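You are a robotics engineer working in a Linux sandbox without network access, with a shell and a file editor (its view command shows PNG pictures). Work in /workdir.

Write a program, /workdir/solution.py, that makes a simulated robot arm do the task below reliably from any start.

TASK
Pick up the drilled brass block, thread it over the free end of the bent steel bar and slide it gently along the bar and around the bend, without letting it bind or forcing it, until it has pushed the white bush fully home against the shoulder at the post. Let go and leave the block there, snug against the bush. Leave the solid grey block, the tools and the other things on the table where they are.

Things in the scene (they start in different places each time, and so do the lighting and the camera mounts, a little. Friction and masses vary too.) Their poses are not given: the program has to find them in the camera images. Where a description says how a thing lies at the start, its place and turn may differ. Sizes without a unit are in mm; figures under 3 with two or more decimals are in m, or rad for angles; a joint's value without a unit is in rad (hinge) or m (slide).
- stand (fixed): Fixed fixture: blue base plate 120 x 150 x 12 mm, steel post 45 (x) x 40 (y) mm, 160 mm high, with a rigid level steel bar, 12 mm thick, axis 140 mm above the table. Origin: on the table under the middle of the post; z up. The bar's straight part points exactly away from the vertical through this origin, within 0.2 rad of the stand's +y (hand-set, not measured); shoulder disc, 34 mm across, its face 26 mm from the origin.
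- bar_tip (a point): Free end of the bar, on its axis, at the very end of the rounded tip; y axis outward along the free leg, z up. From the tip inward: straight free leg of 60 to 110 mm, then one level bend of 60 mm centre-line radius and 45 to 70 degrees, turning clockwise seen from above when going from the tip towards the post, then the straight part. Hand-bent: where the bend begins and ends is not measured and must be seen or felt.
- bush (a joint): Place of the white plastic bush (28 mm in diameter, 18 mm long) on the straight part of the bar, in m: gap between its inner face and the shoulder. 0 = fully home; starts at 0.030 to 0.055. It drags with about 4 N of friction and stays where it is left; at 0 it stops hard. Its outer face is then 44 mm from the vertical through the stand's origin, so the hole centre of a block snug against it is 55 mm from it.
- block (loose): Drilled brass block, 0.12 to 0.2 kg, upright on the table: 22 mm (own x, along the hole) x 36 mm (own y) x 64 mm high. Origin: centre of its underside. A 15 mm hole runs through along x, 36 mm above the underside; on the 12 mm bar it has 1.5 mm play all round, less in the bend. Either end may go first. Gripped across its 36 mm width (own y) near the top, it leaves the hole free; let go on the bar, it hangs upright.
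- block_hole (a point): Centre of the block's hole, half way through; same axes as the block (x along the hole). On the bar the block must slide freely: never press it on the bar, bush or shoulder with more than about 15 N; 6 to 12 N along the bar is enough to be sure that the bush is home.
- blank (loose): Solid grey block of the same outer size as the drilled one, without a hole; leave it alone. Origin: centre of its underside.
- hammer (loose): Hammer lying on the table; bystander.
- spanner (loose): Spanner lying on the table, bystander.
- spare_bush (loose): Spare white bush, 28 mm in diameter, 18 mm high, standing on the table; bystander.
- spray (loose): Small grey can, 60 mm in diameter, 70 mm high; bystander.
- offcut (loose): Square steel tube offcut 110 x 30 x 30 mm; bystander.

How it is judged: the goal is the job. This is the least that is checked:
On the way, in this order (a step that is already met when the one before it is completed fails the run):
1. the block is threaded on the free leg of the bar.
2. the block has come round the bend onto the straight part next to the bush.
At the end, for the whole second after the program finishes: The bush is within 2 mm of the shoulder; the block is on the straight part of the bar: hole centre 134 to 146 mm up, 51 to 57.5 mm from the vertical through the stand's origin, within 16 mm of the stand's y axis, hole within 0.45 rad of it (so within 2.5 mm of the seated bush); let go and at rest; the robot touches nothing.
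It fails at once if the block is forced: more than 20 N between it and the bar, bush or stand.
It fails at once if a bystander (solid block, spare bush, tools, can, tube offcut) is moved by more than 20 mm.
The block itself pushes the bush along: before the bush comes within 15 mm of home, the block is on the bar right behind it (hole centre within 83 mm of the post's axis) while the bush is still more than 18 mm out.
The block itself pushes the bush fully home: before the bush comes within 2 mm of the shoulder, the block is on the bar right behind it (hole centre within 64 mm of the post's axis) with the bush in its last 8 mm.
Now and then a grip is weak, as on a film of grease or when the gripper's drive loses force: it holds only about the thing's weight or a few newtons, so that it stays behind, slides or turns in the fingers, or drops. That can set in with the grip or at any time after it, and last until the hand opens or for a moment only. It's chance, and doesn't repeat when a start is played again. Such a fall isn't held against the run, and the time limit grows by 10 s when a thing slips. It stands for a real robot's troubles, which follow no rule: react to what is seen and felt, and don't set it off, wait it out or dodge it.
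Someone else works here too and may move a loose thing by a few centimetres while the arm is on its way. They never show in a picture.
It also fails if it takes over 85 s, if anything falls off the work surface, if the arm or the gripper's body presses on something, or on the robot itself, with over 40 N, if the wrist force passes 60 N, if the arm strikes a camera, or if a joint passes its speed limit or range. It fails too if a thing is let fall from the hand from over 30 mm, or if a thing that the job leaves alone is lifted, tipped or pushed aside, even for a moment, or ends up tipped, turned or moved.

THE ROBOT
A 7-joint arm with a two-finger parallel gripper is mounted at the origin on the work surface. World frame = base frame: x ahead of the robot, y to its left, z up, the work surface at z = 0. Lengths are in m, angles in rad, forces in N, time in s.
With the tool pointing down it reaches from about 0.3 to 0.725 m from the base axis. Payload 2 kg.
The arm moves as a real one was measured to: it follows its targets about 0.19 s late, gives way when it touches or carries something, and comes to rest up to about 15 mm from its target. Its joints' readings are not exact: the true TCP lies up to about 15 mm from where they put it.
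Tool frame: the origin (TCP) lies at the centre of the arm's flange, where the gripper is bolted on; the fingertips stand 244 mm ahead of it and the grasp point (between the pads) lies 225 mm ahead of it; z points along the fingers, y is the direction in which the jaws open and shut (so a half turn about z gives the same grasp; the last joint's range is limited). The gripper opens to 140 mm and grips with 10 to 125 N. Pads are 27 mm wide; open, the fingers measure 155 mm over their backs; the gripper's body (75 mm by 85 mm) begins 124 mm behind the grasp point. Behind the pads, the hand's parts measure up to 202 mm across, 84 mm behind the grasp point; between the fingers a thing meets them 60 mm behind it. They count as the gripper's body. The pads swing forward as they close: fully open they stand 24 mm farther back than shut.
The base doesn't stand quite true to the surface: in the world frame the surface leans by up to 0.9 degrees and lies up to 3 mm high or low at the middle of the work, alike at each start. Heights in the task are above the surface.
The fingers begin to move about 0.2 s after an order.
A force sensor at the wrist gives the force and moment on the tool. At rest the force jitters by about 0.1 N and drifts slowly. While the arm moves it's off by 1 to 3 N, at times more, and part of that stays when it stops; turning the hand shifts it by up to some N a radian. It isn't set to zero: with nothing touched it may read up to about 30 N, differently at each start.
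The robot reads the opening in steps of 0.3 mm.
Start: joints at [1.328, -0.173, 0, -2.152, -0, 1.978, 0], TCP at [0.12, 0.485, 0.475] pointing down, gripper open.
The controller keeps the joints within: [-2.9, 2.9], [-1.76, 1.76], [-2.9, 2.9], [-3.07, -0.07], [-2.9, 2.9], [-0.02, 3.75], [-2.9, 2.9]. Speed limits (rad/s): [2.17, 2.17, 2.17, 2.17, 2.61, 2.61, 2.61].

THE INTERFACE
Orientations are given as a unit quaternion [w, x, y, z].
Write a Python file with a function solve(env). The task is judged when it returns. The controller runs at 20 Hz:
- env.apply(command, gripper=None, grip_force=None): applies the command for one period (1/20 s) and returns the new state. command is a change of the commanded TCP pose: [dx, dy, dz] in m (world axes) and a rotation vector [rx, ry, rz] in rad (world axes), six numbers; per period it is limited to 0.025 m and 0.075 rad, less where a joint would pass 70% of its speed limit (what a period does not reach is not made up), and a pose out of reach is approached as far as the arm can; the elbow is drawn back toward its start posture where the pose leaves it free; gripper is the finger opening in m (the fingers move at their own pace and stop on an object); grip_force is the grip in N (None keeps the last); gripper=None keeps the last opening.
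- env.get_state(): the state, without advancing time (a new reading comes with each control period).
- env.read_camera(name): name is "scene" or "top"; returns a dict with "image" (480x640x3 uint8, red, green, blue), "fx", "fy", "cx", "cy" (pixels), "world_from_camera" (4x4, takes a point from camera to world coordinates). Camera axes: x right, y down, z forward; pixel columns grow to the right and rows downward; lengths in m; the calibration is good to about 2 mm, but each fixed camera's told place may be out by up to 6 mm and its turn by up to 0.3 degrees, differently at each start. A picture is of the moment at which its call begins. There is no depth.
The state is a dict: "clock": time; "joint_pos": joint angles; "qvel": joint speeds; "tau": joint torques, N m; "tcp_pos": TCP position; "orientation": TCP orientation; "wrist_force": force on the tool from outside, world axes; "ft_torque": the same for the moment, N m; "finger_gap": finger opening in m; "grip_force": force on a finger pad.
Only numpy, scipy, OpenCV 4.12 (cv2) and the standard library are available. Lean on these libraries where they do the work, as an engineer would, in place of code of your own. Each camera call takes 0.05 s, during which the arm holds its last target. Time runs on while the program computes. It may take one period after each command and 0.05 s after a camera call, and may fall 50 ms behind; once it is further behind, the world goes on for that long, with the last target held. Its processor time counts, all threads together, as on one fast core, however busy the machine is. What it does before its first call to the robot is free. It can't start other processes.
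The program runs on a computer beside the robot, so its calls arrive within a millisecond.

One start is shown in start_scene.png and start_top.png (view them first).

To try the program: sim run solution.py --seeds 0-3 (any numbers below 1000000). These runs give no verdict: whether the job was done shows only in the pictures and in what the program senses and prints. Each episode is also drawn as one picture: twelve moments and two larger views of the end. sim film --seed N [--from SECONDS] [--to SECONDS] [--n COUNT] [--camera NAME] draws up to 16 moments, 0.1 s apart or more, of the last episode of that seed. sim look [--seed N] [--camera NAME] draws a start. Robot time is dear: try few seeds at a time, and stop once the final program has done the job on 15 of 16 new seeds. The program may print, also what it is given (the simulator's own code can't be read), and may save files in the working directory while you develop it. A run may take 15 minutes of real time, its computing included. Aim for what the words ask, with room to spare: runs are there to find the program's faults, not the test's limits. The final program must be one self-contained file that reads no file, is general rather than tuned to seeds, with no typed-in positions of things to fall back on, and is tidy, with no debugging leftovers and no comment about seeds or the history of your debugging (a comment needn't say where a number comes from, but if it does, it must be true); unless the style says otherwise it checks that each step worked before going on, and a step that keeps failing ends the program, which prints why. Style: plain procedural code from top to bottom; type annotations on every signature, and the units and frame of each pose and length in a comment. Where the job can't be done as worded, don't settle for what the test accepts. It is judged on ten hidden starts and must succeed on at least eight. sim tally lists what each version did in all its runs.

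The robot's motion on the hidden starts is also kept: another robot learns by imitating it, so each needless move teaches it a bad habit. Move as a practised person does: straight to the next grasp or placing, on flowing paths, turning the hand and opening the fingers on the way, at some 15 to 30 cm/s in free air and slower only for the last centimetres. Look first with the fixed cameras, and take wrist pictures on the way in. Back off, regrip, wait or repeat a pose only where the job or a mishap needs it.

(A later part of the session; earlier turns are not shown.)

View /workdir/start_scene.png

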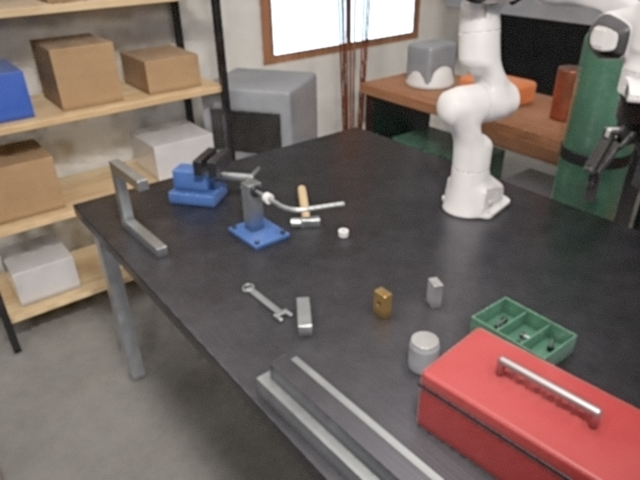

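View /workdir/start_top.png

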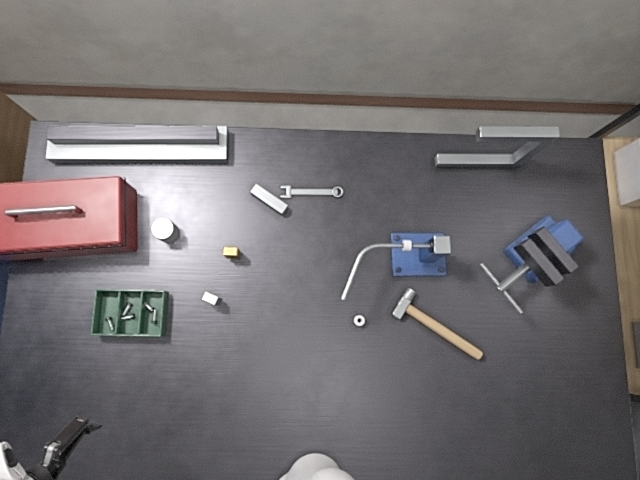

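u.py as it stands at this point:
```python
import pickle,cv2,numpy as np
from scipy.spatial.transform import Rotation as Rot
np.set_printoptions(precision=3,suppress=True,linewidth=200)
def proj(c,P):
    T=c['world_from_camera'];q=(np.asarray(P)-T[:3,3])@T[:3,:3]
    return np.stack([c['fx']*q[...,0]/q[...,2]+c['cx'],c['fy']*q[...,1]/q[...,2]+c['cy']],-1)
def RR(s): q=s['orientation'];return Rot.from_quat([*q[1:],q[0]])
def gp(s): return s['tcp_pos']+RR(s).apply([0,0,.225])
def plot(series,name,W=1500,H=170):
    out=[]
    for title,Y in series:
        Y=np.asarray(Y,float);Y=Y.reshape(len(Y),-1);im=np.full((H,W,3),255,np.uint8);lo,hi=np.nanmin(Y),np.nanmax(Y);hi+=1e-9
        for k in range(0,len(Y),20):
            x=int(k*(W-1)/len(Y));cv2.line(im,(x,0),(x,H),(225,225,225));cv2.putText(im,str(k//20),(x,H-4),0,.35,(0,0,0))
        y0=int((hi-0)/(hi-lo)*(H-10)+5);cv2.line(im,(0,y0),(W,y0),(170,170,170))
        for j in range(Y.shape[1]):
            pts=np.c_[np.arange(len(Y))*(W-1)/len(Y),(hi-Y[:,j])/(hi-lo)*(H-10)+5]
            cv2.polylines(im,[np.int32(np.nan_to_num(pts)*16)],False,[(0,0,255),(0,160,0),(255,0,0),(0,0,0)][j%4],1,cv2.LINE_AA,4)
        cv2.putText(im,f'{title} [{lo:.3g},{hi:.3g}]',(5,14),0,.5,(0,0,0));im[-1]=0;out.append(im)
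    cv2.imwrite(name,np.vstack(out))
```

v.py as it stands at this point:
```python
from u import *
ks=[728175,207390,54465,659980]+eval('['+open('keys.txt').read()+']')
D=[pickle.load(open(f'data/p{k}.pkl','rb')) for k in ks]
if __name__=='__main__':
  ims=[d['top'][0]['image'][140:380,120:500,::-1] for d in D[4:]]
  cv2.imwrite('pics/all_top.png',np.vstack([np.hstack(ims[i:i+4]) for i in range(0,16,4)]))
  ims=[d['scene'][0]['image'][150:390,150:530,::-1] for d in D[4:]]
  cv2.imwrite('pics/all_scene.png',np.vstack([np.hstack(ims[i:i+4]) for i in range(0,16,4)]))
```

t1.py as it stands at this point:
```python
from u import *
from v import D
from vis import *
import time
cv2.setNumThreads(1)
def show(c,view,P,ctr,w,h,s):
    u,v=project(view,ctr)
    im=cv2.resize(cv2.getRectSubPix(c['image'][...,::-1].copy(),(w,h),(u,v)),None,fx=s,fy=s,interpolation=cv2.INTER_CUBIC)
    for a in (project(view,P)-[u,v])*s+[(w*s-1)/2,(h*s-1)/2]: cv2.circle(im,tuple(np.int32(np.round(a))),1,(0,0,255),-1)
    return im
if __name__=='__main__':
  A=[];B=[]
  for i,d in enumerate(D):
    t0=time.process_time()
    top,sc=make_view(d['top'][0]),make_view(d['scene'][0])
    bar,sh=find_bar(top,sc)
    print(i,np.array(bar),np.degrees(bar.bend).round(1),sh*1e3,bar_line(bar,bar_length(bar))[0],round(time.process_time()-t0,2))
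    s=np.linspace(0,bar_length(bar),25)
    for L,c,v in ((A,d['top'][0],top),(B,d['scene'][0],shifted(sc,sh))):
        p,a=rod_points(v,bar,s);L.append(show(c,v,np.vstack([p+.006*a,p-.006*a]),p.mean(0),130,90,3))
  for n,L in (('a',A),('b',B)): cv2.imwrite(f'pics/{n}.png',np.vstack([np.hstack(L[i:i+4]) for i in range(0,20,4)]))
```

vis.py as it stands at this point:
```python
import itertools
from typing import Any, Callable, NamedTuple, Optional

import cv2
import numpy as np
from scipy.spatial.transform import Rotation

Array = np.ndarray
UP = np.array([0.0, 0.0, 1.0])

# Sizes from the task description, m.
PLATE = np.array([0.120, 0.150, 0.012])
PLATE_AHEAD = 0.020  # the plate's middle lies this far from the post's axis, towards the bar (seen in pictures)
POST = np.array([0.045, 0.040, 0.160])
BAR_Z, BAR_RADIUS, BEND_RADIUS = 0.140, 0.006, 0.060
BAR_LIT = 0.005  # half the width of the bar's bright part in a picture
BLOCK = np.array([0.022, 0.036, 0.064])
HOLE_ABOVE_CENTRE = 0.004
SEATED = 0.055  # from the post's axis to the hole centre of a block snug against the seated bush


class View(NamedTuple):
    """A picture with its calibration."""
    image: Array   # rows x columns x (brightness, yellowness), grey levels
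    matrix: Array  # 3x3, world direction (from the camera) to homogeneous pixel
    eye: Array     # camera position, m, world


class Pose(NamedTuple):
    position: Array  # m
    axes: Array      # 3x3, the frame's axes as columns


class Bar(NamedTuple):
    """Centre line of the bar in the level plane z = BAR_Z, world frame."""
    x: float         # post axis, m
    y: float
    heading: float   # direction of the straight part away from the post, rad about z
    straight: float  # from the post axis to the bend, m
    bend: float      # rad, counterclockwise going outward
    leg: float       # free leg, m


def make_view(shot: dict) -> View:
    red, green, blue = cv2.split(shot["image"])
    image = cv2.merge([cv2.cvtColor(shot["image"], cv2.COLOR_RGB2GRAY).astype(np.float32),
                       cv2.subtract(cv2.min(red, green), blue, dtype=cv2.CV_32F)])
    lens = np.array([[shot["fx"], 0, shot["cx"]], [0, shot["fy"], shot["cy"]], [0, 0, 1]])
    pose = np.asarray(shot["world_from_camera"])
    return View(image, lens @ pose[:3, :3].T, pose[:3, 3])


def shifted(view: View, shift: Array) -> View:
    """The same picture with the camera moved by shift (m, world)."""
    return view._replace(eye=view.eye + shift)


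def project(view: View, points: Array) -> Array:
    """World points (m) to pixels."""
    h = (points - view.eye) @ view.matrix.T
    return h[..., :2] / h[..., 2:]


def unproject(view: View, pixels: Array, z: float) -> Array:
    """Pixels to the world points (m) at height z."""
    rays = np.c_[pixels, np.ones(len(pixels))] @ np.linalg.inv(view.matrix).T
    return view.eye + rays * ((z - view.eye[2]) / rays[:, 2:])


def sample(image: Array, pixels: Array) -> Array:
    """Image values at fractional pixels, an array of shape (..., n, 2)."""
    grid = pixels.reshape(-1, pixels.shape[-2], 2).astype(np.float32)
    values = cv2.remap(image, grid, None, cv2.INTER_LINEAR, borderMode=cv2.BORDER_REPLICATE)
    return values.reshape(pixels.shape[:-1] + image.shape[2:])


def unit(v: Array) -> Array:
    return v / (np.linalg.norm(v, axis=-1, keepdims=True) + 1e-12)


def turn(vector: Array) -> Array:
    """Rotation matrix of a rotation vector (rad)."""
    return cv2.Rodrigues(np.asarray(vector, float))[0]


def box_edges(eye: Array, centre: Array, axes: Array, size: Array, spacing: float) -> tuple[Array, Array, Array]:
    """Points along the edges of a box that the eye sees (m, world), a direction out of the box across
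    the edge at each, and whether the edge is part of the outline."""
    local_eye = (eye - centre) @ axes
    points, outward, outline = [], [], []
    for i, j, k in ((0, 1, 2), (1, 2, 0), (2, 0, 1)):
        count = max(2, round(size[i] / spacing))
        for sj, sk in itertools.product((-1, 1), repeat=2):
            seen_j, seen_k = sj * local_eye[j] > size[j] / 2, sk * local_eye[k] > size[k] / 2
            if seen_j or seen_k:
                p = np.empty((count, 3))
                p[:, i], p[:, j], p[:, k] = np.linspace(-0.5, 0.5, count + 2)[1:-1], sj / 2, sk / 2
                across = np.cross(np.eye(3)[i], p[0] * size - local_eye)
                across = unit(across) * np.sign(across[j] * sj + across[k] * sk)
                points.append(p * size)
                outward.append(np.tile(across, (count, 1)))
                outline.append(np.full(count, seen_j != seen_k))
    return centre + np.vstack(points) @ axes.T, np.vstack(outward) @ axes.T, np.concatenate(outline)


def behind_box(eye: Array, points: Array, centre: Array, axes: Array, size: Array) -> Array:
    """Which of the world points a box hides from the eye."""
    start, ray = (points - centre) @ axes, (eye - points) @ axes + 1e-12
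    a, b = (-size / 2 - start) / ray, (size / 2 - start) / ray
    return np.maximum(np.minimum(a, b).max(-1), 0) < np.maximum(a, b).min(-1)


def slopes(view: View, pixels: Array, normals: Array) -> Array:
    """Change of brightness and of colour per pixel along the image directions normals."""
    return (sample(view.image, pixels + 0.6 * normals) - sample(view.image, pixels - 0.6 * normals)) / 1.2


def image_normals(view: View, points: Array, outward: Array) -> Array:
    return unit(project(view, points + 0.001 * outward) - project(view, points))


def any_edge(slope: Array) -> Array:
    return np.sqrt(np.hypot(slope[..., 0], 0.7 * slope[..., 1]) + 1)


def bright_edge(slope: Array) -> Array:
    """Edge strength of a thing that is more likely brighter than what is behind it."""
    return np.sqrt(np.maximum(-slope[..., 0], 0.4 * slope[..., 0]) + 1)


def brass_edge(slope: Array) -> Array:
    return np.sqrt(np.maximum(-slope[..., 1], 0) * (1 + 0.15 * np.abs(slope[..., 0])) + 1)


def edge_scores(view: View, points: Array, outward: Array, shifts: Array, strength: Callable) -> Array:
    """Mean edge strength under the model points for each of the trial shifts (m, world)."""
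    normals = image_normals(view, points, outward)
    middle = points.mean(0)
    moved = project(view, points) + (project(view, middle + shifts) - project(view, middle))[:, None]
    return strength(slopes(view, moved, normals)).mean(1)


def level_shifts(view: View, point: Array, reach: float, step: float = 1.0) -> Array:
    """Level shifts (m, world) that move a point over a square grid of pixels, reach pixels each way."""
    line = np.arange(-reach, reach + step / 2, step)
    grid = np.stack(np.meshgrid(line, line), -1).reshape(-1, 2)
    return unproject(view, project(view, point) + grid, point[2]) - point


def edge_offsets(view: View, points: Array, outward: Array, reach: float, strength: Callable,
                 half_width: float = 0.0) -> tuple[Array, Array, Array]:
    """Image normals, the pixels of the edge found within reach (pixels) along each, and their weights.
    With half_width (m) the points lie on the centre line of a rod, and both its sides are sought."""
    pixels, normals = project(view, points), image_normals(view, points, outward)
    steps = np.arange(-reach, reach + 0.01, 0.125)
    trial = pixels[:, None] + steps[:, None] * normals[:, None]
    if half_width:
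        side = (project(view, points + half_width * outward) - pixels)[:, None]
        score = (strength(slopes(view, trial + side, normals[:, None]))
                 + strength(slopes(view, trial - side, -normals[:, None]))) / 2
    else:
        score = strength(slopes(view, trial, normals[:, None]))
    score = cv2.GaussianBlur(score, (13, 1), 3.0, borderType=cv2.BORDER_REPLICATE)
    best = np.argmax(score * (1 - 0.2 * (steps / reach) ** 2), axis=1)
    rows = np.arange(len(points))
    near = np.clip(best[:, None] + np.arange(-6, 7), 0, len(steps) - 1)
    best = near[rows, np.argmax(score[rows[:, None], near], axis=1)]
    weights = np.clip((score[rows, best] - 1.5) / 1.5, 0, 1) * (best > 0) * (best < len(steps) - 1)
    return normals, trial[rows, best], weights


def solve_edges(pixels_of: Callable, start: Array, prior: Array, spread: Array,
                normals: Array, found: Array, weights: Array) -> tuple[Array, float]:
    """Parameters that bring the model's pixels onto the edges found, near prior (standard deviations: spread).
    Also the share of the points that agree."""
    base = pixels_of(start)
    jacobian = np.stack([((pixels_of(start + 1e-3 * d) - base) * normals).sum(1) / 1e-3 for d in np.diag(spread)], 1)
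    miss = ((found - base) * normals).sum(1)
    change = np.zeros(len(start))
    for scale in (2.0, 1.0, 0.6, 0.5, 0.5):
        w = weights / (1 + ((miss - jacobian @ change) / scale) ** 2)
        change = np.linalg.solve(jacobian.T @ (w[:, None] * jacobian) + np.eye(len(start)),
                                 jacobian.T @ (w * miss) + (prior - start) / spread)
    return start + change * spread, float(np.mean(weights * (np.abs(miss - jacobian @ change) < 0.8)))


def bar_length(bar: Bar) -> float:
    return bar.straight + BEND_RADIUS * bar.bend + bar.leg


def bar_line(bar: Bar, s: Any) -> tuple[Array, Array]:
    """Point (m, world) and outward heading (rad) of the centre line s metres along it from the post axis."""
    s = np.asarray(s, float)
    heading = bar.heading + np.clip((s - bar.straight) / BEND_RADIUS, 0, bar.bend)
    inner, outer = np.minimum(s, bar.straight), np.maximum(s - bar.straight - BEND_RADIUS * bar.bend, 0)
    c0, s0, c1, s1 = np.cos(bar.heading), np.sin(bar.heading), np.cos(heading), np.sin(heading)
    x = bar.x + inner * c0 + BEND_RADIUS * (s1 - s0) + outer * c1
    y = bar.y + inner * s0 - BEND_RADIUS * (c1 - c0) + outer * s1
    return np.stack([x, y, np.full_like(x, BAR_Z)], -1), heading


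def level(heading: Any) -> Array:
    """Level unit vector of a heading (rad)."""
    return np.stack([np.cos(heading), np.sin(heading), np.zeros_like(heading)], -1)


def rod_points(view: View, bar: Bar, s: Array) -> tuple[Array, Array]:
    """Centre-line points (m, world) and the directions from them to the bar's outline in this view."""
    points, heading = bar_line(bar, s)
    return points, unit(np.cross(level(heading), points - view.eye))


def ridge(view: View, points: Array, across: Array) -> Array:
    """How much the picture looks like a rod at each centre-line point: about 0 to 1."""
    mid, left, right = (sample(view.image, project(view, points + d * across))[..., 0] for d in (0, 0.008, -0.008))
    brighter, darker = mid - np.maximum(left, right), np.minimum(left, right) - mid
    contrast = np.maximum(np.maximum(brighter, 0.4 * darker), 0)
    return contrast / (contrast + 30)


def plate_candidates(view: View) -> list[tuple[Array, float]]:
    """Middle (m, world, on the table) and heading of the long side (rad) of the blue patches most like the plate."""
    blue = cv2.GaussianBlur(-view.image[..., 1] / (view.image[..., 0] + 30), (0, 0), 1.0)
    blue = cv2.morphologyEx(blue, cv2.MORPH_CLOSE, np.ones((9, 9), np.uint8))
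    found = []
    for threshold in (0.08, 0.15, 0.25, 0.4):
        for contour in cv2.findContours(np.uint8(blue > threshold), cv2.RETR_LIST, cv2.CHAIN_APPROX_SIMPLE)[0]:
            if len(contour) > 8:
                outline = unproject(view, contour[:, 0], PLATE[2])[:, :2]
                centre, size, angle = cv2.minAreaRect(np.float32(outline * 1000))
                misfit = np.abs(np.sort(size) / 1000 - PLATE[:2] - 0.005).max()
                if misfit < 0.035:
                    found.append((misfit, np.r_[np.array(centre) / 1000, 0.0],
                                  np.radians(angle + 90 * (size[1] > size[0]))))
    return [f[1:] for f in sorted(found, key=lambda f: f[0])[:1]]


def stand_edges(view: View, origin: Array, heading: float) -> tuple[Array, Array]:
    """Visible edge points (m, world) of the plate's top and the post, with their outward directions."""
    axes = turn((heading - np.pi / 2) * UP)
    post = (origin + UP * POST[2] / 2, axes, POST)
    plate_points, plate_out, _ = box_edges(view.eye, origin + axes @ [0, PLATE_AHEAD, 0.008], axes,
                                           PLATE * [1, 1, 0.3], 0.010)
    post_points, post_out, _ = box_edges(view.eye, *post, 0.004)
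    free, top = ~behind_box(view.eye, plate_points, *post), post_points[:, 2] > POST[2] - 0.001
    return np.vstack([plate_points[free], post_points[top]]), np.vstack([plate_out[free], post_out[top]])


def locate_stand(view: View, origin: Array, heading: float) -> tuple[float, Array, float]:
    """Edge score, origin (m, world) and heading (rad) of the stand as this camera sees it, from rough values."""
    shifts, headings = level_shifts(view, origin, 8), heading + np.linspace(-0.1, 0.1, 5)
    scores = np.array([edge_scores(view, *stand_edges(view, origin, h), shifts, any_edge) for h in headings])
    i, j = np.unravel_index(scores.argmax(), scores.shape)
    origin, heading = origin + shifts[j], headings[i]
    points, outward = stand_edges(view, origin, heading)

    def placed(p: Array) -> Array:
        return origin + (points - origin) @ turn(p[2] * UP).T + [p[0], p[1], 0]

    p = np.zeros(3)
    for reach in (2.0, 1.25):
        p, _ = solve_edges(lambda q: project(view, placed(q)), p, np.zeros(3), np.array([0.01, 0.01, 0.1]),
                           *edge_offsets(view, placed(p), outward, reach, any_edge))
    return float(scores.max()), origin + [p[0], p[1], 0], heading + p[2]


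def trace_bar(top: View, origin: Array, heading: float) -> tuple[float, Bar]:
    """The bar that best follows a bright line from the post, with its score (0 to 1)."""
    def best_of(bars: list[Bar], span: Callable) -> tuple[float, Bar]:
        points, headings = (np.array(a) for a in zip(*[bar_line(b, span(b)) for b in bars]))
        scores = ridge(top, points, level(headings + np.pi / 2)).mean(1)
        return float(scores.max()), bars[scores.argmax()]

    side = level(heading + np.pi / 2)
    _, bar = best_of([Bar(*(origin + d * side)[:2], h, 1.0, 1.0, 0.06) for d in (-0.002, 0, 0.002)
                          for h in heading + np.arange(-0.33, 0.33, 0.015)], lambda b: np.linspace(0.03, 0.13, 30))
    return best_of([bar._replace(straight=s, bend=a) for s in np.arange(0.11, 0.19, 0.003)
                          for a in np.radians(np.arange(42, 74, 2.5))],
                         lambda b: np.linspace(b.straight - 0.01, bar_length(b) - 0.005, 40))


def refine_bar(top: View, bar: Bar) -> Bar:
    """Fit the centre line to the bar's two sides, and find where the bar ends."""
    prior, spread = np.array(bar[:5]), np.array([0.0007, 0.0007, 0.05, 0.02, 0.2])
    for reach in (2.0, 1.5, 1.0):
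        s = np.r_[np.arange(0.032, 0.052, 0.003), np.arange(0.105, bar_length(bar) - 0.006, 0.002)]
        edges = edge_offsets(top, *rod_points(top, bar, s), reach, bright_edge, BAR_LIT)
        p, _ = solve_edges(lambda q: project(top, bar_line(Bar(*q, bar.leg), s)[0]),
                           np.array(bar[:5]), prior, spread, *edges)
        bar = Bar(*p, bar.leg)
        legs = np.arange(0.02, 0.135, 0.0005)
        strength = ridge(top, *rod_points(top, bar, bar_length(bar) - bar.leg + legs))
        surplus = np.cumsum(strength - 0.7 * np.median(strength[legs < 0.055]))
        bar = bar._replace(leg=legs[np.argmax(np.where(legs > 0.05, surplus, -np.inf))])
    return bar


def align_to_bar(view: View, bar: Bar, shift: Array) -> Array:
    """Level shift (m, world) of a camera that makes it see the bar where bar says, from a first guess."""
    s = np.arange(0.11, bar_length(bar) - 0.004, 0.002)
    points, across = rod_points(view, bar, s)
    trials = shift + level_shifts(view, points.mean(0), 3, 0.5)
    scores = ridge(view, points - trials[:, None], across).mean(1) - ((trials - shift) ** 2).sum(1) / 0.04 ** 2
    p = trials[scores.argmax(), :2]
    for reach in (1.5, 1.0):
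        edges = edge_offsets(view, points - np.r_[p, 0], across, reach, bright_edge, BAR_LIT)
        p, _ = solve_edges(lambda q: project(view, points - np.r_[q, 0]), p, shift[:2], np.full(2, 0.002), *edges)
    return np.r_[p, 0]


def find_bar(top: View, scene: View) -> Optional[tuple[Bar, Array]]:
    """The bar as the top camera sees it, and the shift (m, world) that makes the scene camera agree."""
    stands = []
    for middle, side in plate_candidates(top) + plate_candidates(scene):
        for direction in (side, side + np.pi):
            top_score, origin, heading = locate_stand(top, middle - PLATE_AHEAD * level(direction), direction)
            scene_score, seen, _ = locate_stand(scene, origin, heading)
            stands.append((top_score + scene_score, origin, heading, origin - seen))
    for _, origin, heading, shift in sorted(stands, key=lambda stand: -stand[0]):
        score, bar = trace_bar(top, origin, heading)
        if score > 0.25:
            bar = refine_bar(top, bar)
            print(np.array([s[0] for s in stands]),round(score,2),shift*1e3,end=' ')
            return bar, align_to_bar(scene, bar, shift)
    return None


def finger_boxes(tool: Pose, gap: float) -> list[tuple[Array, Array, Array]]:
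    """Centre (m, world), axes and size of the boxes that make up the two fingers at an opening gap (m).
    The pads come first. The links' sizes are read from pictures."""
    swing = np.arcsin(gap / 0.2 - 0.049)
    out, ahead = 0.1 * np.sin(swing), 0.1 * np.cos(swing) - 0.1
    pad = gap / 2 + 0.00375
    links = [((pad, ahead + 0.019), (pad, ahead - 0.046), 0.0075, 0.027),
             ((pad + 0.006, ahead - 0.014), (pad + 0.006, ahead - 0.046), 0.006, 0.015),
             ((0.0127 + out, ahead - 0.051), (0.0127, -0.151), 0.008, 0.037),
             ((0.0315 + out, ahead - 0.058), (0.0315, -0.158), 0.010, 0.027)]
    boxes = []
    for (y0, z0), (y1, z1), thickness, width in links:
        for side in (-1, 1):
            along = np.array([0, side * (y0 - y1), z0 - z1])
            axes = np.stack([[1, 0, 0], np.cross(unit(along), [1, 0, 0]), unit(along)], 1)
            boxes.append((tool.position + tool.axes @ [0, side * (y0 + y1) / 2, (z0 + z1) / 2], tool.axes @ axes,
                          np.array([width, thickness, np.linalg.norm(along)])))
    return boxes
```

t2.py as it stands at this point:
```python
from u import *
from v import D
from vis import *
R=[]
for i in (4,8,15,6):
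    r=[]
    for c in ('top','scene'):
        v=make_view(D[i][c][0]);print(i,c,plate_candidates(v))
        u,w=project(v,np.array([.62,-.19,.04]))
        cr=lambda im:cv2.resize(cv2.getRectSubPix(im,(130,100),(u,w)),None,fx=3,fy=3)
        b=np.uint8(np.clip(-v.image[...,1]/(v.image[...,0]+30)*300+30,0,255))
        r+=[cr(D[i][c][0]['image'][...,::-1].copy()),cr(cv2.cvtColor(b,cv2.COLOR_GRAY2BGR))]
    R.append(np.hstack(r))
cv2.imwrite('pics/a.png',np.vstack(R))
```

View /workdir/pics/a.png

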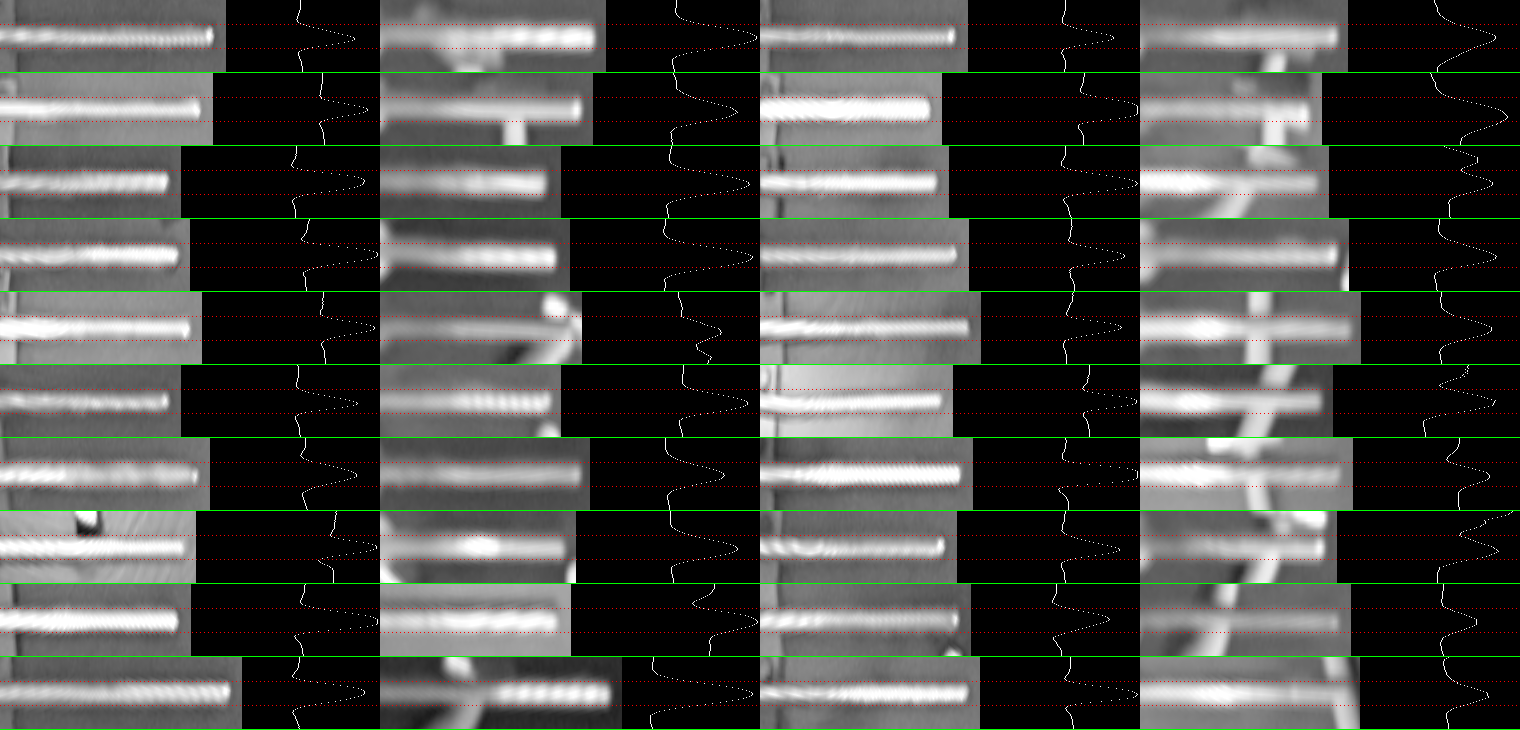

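```bash
cd /workdir; cat > t5.py <<'E'
from u import *
log,pics=pickle.load(open(f'data/e207390.pkl','rb'))
p=np.array([l[0] for l in log]);g=lambda n:np.array([l[2][n] for l in log])
Rc=Rot.from_quat([l[1] for l in log]);Rm=Rot.concatenate([RR(l[2]) for l in log])
gc=p+Rc.apply([0,0,.225]);gm=g('tcp_pos')+Rm.apply([0,0,.225]);t=g('clock');ts=t-.05
for lag in np.arange(.14,.32,.02):
    e=gm-np.stack([np.interp(t-lag,ts,gc[:,i]) for i in range(3)],1)
    print(round(lag,2),np.sqrt((e[:75]**2).mean(0))*1e3,np.sqrt((e[218:270]**2).mean(0))*1e3,np.sqrt((np.diff(e,axis=0)**2).mean())*1e3)
for i in range(272,345): print(round(t[i],2),(gc[i]-gc[270])*1e3,(gm[i]-gm[270])*1e3)
print(pics[0][1]['clock'],t[:3])
E
python3 t5.py
```

```text
0.14 [ 7.122 10.961  2.628] [ 3.148 13.982  7.871] 0.5969370705635466
0.16 [5.248 9.391 2.227] [ 3.195 12.247  7.871] 0.5415868129463747
0.18 [3.414 7.829 1.894] [ 3.242 10.514  7.871] 0.48412838225385396
0.2 [1.764 6.278 1.68 ] [3.292 8.795 7.871] 0.43866412595139687
0.22 [1.355 4.763 1.617] [3.339 7.084 7.871] 0.38161839688529964
0.24 [2.813 3.312 1.735] [3.39  5.409 7.871] 0.3403246929515364
0.26 [4.614 2.084 1.997] [3.441 3.81  7.871] 0.305743425757596
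0.28 [6.478 1.676 2.354] [3.491 2.437 7.871] 0.2803694671778709
0.3 [8.366 2.508 2.775] [3.545 1.9   7.871] 0.2841072758728011
14.25 [0. 0. 0.] [ 0.066 -0.223  0.119]
14.3 [0. 0. 0.] [ 0.114 -0.386  0.186]
14.35 [0. 0. 0.] [ 0.196 -0.623  0.289]
14.4 [0. 0. 0.] [ 0.292 -0.952  0.399]
14.45 [0. 0. 0.] [ 0.402 -1.338  0.524]
14.5 [0. 0. 0.] [ 0.517 -1.766  0.654]
14.55 [0. 0. 0.] [ 0.627 -2.19   0.784]
14.7 [ 1.5 -0.   0. ] [ 0.765 -2.955  1.078]
14.75 [ 3. -0.  0.] [ 0.781 -2.99   1.136]
14.8 [ 3. -0.  0.] [ 0.981 -3.066  1.351]
14.85 [ 3. -0.  0.] [ 1.409 -3.114  1.741]
14.9 [ 3. -0.  0.] [ 1.929 -3.152  2.158]
14.95 [ 3. -0.  0.] [ 2.403 -3.242  2.492]
15.0 [ 3. -0.  0.] [ 2.775 -3.382  2.712]
15.05 [ 3. -0.  0.] [ 3.037 -3.512  2.828]
15.1 [ 3. -0.  0.] [ 3.189 -3.613  2.846]
15.15 [ 3. -0.  0.] [ 3.263 -3.67   2.812]
15.2 [ 3. -0.  0.] [ 3.279 -3.69   2.745]
15.25 [ 3. -0.  0.] [ 3.271 -3.675  2.678]
15.3 [ 3. -0.  0.] [ 3.245 -3.643  2.619]
15.35 [ 3. -0.  0.] [ 3.213 -3.611  2.569]
15.4 [ 3. -0.  0.] [ 3.19  -3.567  2.546]
15.45 [ 3. -0.  0.] [ 3.165 -3.534  2.527]
15.5 [3.  1.5 0. ] [ 3.148 -3.512  2.525]
15.55 [3. 3. 0.] [ 3.131 -3.471  2.524]
15.6 [3. 3. 0.] [ 3.091 -3.25   2.513]
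15.65 [3. 3. 0.] [ 3.037 -2.698  2.492]
15.7 [3. 3. 0.] [ 3.007 -1.932  2.497]
15.75 [3. 3. 0.] [ 2.996 -1.203  2.518]
15.8 [3. 3. 0.] [ 3.001 -0.646  2.55 ]
15.85 [3. 3. 0.] [ 3.014 -0.295  2.583]
15.9 [3. 3. 0.] [ 3.022 -0.138  2.598]
15.95 [3. 3. 0.] [ 3.036 -0.108  2.605]
16.0 [3. 3. 0.] [ 3.041 -0.159  2.594]
16.05 [3. 3. 0.] [ 3.043 -0.24   2.575]
16.1 [3. 3. 0.] [ 3.05  -0.316  2.561]
16.15 [3. 3. 0.] [ 3.045 -0.369  2.536]
16.2 [3. 3. 0.] [ 3.042 -0.399  2.52 ]
16.25 [3. 3. 0.] [ 3.035 -0.405  2.503]
16.3 [3.  3.  1.5] [ 3.026 -0.397  2.491]
16.35 [3. 3. 3.] [ 3.007 -0.384  2.494]
16.4 [3. 3. 3.] [ 2.916 -0.403  2.598]
16.45 [3. 3. 3.] [ 2.866 -0.388  2.893]
16.5 [3. 3. 3.] [ 2.957 -0.248  3.334]
16.55 [3. 3. 3.] [ 3.137 -0.043  3.799]
16.6 [3. 3. 3.] [3.313 0.148 4.187]
16.65 [3. 3. 3.] [3.437 0.274 4.466]
16.7 [3. 3. 3.] [3.485 0.328 4.621]
16.75 [3. 3. 3.] [3.482 0.325 4.702]
16.8 [3. 3. 3.] [3.452 0.281 4.742]
16.85 [3. 3. 3.] [3.421 0.231 4.782]
16.9 [3. 3. 3.] [3.393 0.192 4.82 ]
16.95 [3. 3. 3.] [3.371 0.159 4.863]
17.0 [3. 3. 3.] [3.346 0.134 4.902]
17.05 [3. 3. 3.] [3.321 0.116 4.942]
17.1 [1.5 1.5 1.5] [3.299 0.101 4.986]
17.15 [ 0. -0.  0.] [3.286 0.066 5.03 ]
17.2 [ 0. -0.  0.] [ 3.343 -0.128  5.115]
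17.25 [ 0. -0.  0.] [ 3.446 -0.605  5.177]
17.3 [ 0. -0.  0.] [ 3.525 -1.204  5.158]
17.35 [ 0. -0.  0.] [ 3.572 -1.75   5.085]
17.4 [ 0. -0.  0.] [ 3.588 -2.151  4.982]
17.45 [ 0. -0.  0.] [ 3.588 -2.394  4.878]
17.5 [ 0. -0.  0.] [ 3.575 -2.496  4.784]
17.55 [ 0. -0.  0.] [ 3.562 -2.495  4.716]
17.6 [ 0. -0.  0.] [ 3.549 -2.434  4.663]
17.65 [ 0. -0.  0.] [ 3.549 -2.338  4.642]
17.7 [ 0. -0.  0.] [ 3.548 -2.255  4.629]
17.75 [ 0. -0.  0.] [ 3.549 -2.171  4.625]
17.8 [ 0. -0.  0.] [ 3.544 -2.123  4.626]
17.85 [ 0. -0.  0.] [ 3.526 -2.106  4.615]
17.9 [-0.071  0.047  0.   ] [ 3.511 -2.094  4.614]
17.95 [-0.28   0.187  0.   ] [ 3.487 -2.1    4.599]
0.0 [0.15 0.2  0.25]
```

```bash
cd /workdir; python3 - <<'E'
s=open('vis.py').read()
s=s.replace("BAR_LIT = 0.005  # half the width of the bar's bright part in a picture","BAR_LIT = 0.004    # half the width of the bar's bright stripe in a picture\nBAR_SHINE = 0.0025  # the stripe lies this far above the axis, as the underside mirrors the dark table")
s=s.replace("    return points, unit(np.cross(level(heading), points - view.eye))","    return points + BAR_SHINE * UP, unit(np.cross(level(heading), points - view.eye))")
s=s.replace("project(top, bar_line(Bar(*q, bar.leg), s)[0])","project(top, rod_points(top, Bar(*q, bar.leg), s)[0])")
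s=s.replace("            print(np.array([s[0] for s in stands]),round(score,2),shift*1e3,end=' ')\n","")
s=s.replace('''    moved = project(view, points) + (project(view, middle + shifts) - project(view, middle))[:, None]
    return strength(slopes(view, moved, normals)).mean(1)
''','''    moves = project(view, middle + shifts) - project(view, middle)
    low, high = np.floor(moves.min(0)), np.ceil(moves.max(0))
    grid = np.stack(np.meshgrid(np.arange(low[0], high[0] + 1), np.arange(low[1], high[1] + 1)), -1)
    table = strength(slopes(view, project(view, points) + grid[:, :, None], normals)).sum(-1)
    return sample(table.astype(np.float32), moves - low)
''').replace('"""Mean edge strength under','"""Summed edge strength under')
s=s.replace("    return float(scores.max()), origin","    return float(scores.max()) / len(points), origin")
i=s.index("def finger_boxes")
s=s[:i]
open('vis.py','w').write(s)
E
cat > vis2.py <<'E'
def joint_frames(q: Array) -> Array:
    """4x4 world frames of the seven joints and the flange (modified Denavit-Hartenberg rows of a Panda arm)."""
    frames, frame = [], np.eye(4)
    for (a, d, twist), angle in zip(LINKS, np.r_[q, 0.0]):
        c, s, ct, st = np.cos(angle), np.sin(angle), 1 - abs(twist), twist
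        frame = frame @ np.array([[c, -s, 0, a], [s * ct, c * ct, -st, -d * st],
                                  [s * st, c * st, ct, d * ct], [0, 0, 0, 1]])
        frames.append(frame)
    return np.array(frames)


def beam(start: Array, end: Array, across: Array, width: float, thickness: float) -> Box:
    """A box from start to end (m, world), width (m) along the direction across."""
    along = unit(end - start)
    second = unit(np.cross(along, across))
    return Box((start + end) / 2, np.stack([np.cross(second, along), second, along], 1),
               np.array([width, thickness, np.linalg.norm(end - start)]))


def finger_boxes(tool: Pose, gap: float) -> list[Box]:
    """The two fingers at an opening gap (m), the pads first. The links' sizes are read from pictures."""
    sin = gap / 0.2 - 0.049
    cos = np.sqrt(1 - sin ** 2)
    out, ahead, pad = 0.1 * sin, 0.1 * cos - 0.1, gap / 2 + 0.00375
    links = [((pad, ahead + 0.019), (pad, ahead - 0.046), 0.027, 0.0075),  # (y, z) of both ends, m, tool frame
             ((pad + 0.006, ahead - 0.014), (pad + 0.006, ahead - 0.046), 0.015, 0.006),
             ((0.0127 + out, ahead - 0.051), (0.0127, -0.151), 0.037, 0.008),
             ((0.0315 + out, ahead - 0.058), (0.0315 + 0.02 * cos + 0.03 * sin, -0.158 + 0.03 * cos - 0.02 * sin),
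              0.027, 0.010)]
    return [beam(tool.position + tool.axes @ [0, side * y0, z0], tool.position + tool.axes @ [0, side * y1, z1],
                 tool.axes[:, 0], width, thickness) for (y0, z0), (y1, z1), width, thickness in links
            for side in (-1, 1)]


def arm_boxes(q: Array) -> list[Box]:
    """Rough boxes round the gripper's body, the wrist and the forearm at joint angles q."""
    frames = joint_frames(q)
    elbow, wrist, hand, flange = frames[[3, 4, 6, 7], :3, 3]
    x, y, z = frames[7, :3, :3].T
    return [beam(flange, flange + 0.1 * z, x, 0.075, 0.11), beam(hand - 0.05 * z, flange, x, 0.11, 0.11),
            beam(wrist + 0.6 * (wrist - hand), hand, z, 0.11, 0.12), beam(elbow, wrist, y, 0.13, 0.13)]


def hidden(eye: Array, points: Array, boxes: list[Box]) -> Array:
    return np.any([behind_box(eye, points, *box) for box in boxes], axis=0)


def grid_shifts(reach: Array, step: float) -> Array:
    """A grid of shifts (m, world) out to reach along each axis."""
    lines = [np.arange(-(r // step), r // step + 1) * step for r in reach]
    return np.stack(np.meshgrid(*lines), -1).reshape(-1, 3)


def finger_edge(slope: Array) -> Array:
    """Strength of an edge that is in the picture and was not there at the start."""
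    return np.tanh(np.abs(slope).min(-1) / 7)


def locate_fingers(views: list[View], empty: list[View], tool: Pose, state: dict, spread: float) -> Array:
    """Shift (m, world) from where the fingers are expected, within about spread, to where the cameras see them.
    empty are pictures of the same place without the hand."""
    fingers, arm = finger_boxes(tool, state["finger_gap"]), arm_boxes(state["joint_pos"])
    shifts = grid_shifts(np.full(3, 0.0221), 0.002)
    total = -0.012 * (shifts ** 2).sum(1) / spread ** 2
    for view, before in zip(views, empty):
        points, outward = [], []
        for box in fingers:
            p, o, outline = box_edges(view.eye, *box, 0.005)
            keep = outline & ((p - tool.position) @ tool.axes[:, 2] > -0.11)
            points.append(p[keep])
            outward.append(o[keep])
        points, outward = np.vstack(points), np.vstack(outward)
        free = ~hidden(view.eye, points + 0.001 * outward, fingers)
        seen = free & ~hidden(view.eye, points, arm)
        if seen.sum() > 10:
            change = view._replace(image=cv2.merge([view.image[..., 0], view.image[..., 0] - before.image[..., 0]]))
            total += edge_scores(change, points[seen], outward[seen], shifts, finger_edge) / free.sum()
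    weights = np.exp((total - total.max()) / 0.015)
    return weights @ shifts / weights.sum()


def block_edges(view: View, block: Pose, cover: list[Box]) -> tuple[Array, Array]:
    """The block's edge points (m, world) worth fitting in this view, and their outward directions:
    the upper face from above, the outline from the side, less what cover hides."""
    sight = unit(view.eye - block.position) @ block.axes
    facing = np.abs(sight).argmax()
    centre, size = block.position, BLOCK.copy()
    if sight @ block.axes[2] > 0.85:
        centre = centre + block.axes[:, facing] * np.sign(sight[facing]) * size[facing] / 2
        size[facing] = 1e-5
    points, outward, outline = box_edges(view.eye, centre, block.axes, size, 0.004)
    keep = outline & ~hidden(view.eye, points - 0.004 * outward, cover)
    return points[keep], outward[keep]


def search_block(views: list[View], guesses: list[Pose], shifts: Array, cover: list[Box]) -> tuple[float, Pose]:
    """The guess and shift (m, world) that best match brass edges, and the mean edge strength there."""
    best = (0.0, guesses[0])
    for guess in guesses:
        total, count = np.zeros(len(shifts)), 10
        for view in views:
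            points, outward = block_edges(view, guess, cover)
            if len(points) > 3:
                total += edge_scores(view, points, outward, shifts, brass_edge)
                count += len(points)
        if total.max() / count > best[0]:
            best = (total.max() / count, Pose(guess.position + shifts[total.argmax()], guess.axes))
    return best


def fit_block(views: list[View], block: Pose, spread: Array, cover: list[Box]) -> tuple[float, Pose]:
    """Refine the pose of the block's centre. spread says how sure it is: along the world's axes (m) and about
    its own (rad). Also returns the share of edge points that agree."""
    sideways = unit(np.cross(UP, block.position - views[1].eye))

    def posed(p: Array) -> Pose:
        return Pose(block.position + p[:3], block.axes @ turn(p[3:6]))

    def pixels_of(p: Array) -> Array:
        pose = posed(p)
        return np.vstack([project(view, pose.position + points @ pose.axes.T + i * p[6] * sideways)
                          for i, (view, points) in enumerate(zip(views, local))])

    p, share = np.zeros(7), 0.0  # the last one is the scene camera's remaining sideways error, m
    for reach in (2.0, 1.25, 1.0):
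        pose, local, found = posed(p), [], []
        for i, view in enumerate(views):
            points, outward = block_edges(view, pose, cover)
            local.append((points - pose.position) @ pose.axes)
            if len(points):
                found.append(edge_offsets(view, points + i * p[6] * sideways, outward, reach, brass_edge))
        if not found:
            break
        p, share = solve_edges(pixels_of, p, np.zeros(7), np.r_[spread, 0.001],
                               *(np.concatenate(part) for part in zip(*found)))
    return share, posed(p)


def brass_pixels(view: View) -> list[Array]:
    """Middle pixel of each brass-coloured patch of about the block's size within the arm's reach, yellowest first."""
    yellow = view.image[..., 1] / (view.image[..., 0] + 30)
    _, labels, stats, middles = cv2.connectedComponentsWithStats(np.uint8(yellow > 0.15))
    found = []
    for i in np.nonzero((stats[:, 4] > 20) & (stats[:, 2:4].max(1) < 45))[0]:
        x, y, w, h = stats[i, :4]
        place = unproject(view, middles[i:i + 1], 0.03)[0]
        if place[0] > 0.15 and np.hypot(*place[:2]) < 0.85:
            found.append((yellow[y:y + h, x:x + w][labels[y:y + h, x:x + w] == i].mean(), middles[i]))
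    return [middle for _, middle in sorted(found, key=lambda f: -f[0])]


def resting_axes(lying: bool) -> list[Array]:
    """Ways in which the block may rest on the table: upright, and on its sides if lying."""
    tilts = [np.eye(3)] + lying * [turn([np.pi / 2, 0, 0]), turn([0, np.pi / 2, 0])]
    return [turn(yaw * UP) @ tilt for tilt in tilts for yaw in np.arange(0, np.pi, np.pi / 10)]


def find_on_table(views: list[View], cover: list[Box], lying: bool) -> tuple[float, Optional[Pose]]:
    """The block's centre and axes (m, world) if it rests on the table, with the edge strength found."""
    best: tuple[float, Optional[Pose]] = (0.0, None)
    for view in views[::-1]:
        for pixel in brass_pixels(view)[:2]:
            guesses = [Pose(unproject(view, pixel[None], np.abs(axes[2]) @ BLOCK / 2)[0], axes)
                       for axes in resting_axes(lying)]
            score, pose = search_block(views, guesses, grid_shifts(np.array([0.021, 0.021, 0.006]), 0.0025), cover)
            if score > BRASS_SEEN:
                spread = np.r_[0.01, 0.01, 0.002, 0.003 + 0.3 * np.abs(pose.axes[2])]
                return score, fit_block(views, pose, spread, cover)[1]
    return best
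E
python3 - <<'E'
s=open('/workdir/vis.py').read()
s=s.replace("class Bar(",'''class Box(NamedTuple):
    centre: Array  # m, world
    axes: Array    # 3x3, the box's axes as columns, world
    size: Array    # m


class Bar(''')
s=s.replace("\n\nclass View",'''
BRASS_SEEN = 4.0  # least mean edge strength at which the block counts as seen

# The arm: a (m), d (m) and twist (quarter turns) of each link.
LINKS = [(0, 0.333, 0), (0, 0, -1), (0, 0.316, 1), (0.0825, 0, 1), (-0.0825, 0.384, -1), (0, 0, 1), (0.088, 0, 1),
         (0, 0.107, 0)]


class View''',1)
open('/workdir/vis.py','w').write(s+open('/workdir/vis2.py').read())
E
rm vis2.py; cat > t6.py <<'E'
from u import *
from v import D
from vis import *
from t1 import show
import time
print(joint_frames(D[0]['s']['joint_pos'])[7],D[0]['s']['tcp_pos'],RR(D[0]['s']).as_matrix())
A=[]
for i,d in enumerate(D):
    top,sc=make_view(d['top'][0]),make_view(d['scene'][0])
    bar,sh=find_bar(top,sc);V=[top,shifted(sc,sh)]
    t0=time.process_time();cover=arm_boxes(d['s']['joint_pos'])
    score,b=find_on_table(V,cover,False);t=time.process_time()-t0
    s2,b2=find_on_table(V,cover,True)
    print(i,np.array(bar),sh*1e3,len(brass_pixels(top)),len(brass_pixels(sc)),round(score,1),b.position,np.degrees(np.arctan2(b.axes[1,0],b.axes[0,0])).round(1),round(t,2),b2.axes[2,2].round(1))
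    A.append(np.hstack([show(d[c][0],v,block_edges(v,b,cover)[0],b.position,38,38,5) for c,v in zip(('top','scene'),V)]))
cv2.imwrite(f'pics/a.png',np.vstack([np.hstack(A[i:i+4]) for i in range(0,20,4)]))
E
python3 t6.py
```

View /workdir/pics/a.png

```text
[[ 0.241  0.971  0.     0.12 ]
 [ 0.971 -0.241  0.002  0.485]
 [ 0.002 -0.    -1.     0.476]
 [ 0.     0.     0.     1.   ]] [0.12  0.485 0.476] [[ 0.241  0.971  0.   ]
 [ 0.971 -0.241  0.002]
 [ 0.002 -0.    -1.   ]]
0 [ 0.641 -0.248  1.639  0.155  1.099  0.092] [15.914  5.582  0.   ] 1 1 6.3 [0.634 0.227 0.035] 56.7 0.03 1.0
1 [ 0.658 -0.228  1.539  0.141  0.972  0.1  ] [-12.582  -1.546   0.   ] 1 2 4.8 [0.438 0.222 0.036] 31.3 0.03 1.0
2 [ 0.557 -0.172  1.567  0.15   0.797  0.071] [  1.355 -14.555   0.   ] 1 1 6.0 [0.644 0.302 0.038] 121.5 0.03 1.0
3 [ 0.694 -0.186  1.418  0.144  0.85   0.083] [ 0.298 -5.538  0.   ] 1 2 6.0 [0.689 0.198 0.035] 106.2 0.03 1.0
4 [ 0.648 -0.288  1.574  0.142  0.856  0.097] [-1.719  6.834  0.   ] 1 2 4.5 [0.469 0.263 0.035] 58.9 0.03 1.0
5 [ 0.668 -0.119  1.363  0.139  0.806  0.081] [0.545 8.843 0.   ] 1 2 6.4 [0.455 0.228 0.036] 62.8 0.03 1.0
6 [ 0.608 -0.156  1.767  0.151  0.93   0.091] [-6.286  3.299  0.   ] 1 1 4.5 [0.548 0.23  0.033] 70.0 0.03 1.0
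7 [ 0.679 -0.104  1.469  0.156  1.147  0.058] [ 6.472 -1.631  0.   ] 2 2 6.6 [0.39  0.225 0.035] 126.7 0.03 1.0
8 [ 0.57  -0.215  1.741  0.139  0.958  0.081] [0.983 1.572 0.   ] 1 1 5.1 [0.529 0.366 0.032] -0.1 0.06 1.0
9 [ 0.619 -0.197  1.7    0.157  1.169  0.103] [ 6.878 -7.816  0.   ] 1 2 5.1 [0.563 0.214 0.035] 99.7 0.03 1.0
10 [ 0.672 -0.21   1.534  0.132  1.159  0.093] [-1.457 -7.193  0.   ] 2 2 6.1 [0.602 0.187 0.035] 164.1 0.03 1.0
11 [ 0.539 -0.283  1.398  0.158  0.829  0.062] [-2.568  5.424  0.   ] 1 1 6.2 [0.543 0.341 0.034] 104.8 0.03 1.0
12 [ 0.618 -0.259  1.472  0.134  0.832  0.093] [-1.828 -0.246  0.   ] 1 1 6.1 [0.535 0.283 0.035] 129.0 0.03 1.0
13 [ 0.68  -0.131  1.377  0.158  0.782  0.091] [10.847  4.281  0.   ] 2 2 4.6 [0.529 0.385 0.032] 33.9 0.04 1.0
14 [ 0.62  -0.316  1.677  0.146  1.092  0.097] [-10.225  -6.307   0.   ] 1 2 6.0 [0.561 0.18  0.037] 124.6 0.03 1.0
15 [ 0.639 -0.299  1.522  0.127  0.964  0.095] [-2.076 -9.354  0.   ] 1 1 5.2 [0.61  0.234 0.036] 153.6 0.03 1.0
16 [ 0.634 -0.263  1.601  0.129  1.163  0.102] [ -9.493 -22.831   0.   ] 1 2 5.9 [0.605 0.165 0.036] 45.7 0.03 1.0
17 [ 0.562 -0.269  1.437  0.138  1.053  0.083] [-11.134   6.713   0.   ] 1 2 6.2 [0.654 0.188 0.032] 111.4 0.03 1.0
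18 [ 0.602 -0.301  1.731  0.148  1.032  0.09 ] [ -3.48  -13.117   0.   ] 2 2 5.4 [0.38  0.339 0.036] 90.7 0.03 1.0
19 [ 0.576 -0.283  1.454  0.15   1.016  0.097] [9.062 8.957 0.   ] 1 2 5.2 [0.583 0.323 0.033] 39.0 0.03 1.0
```

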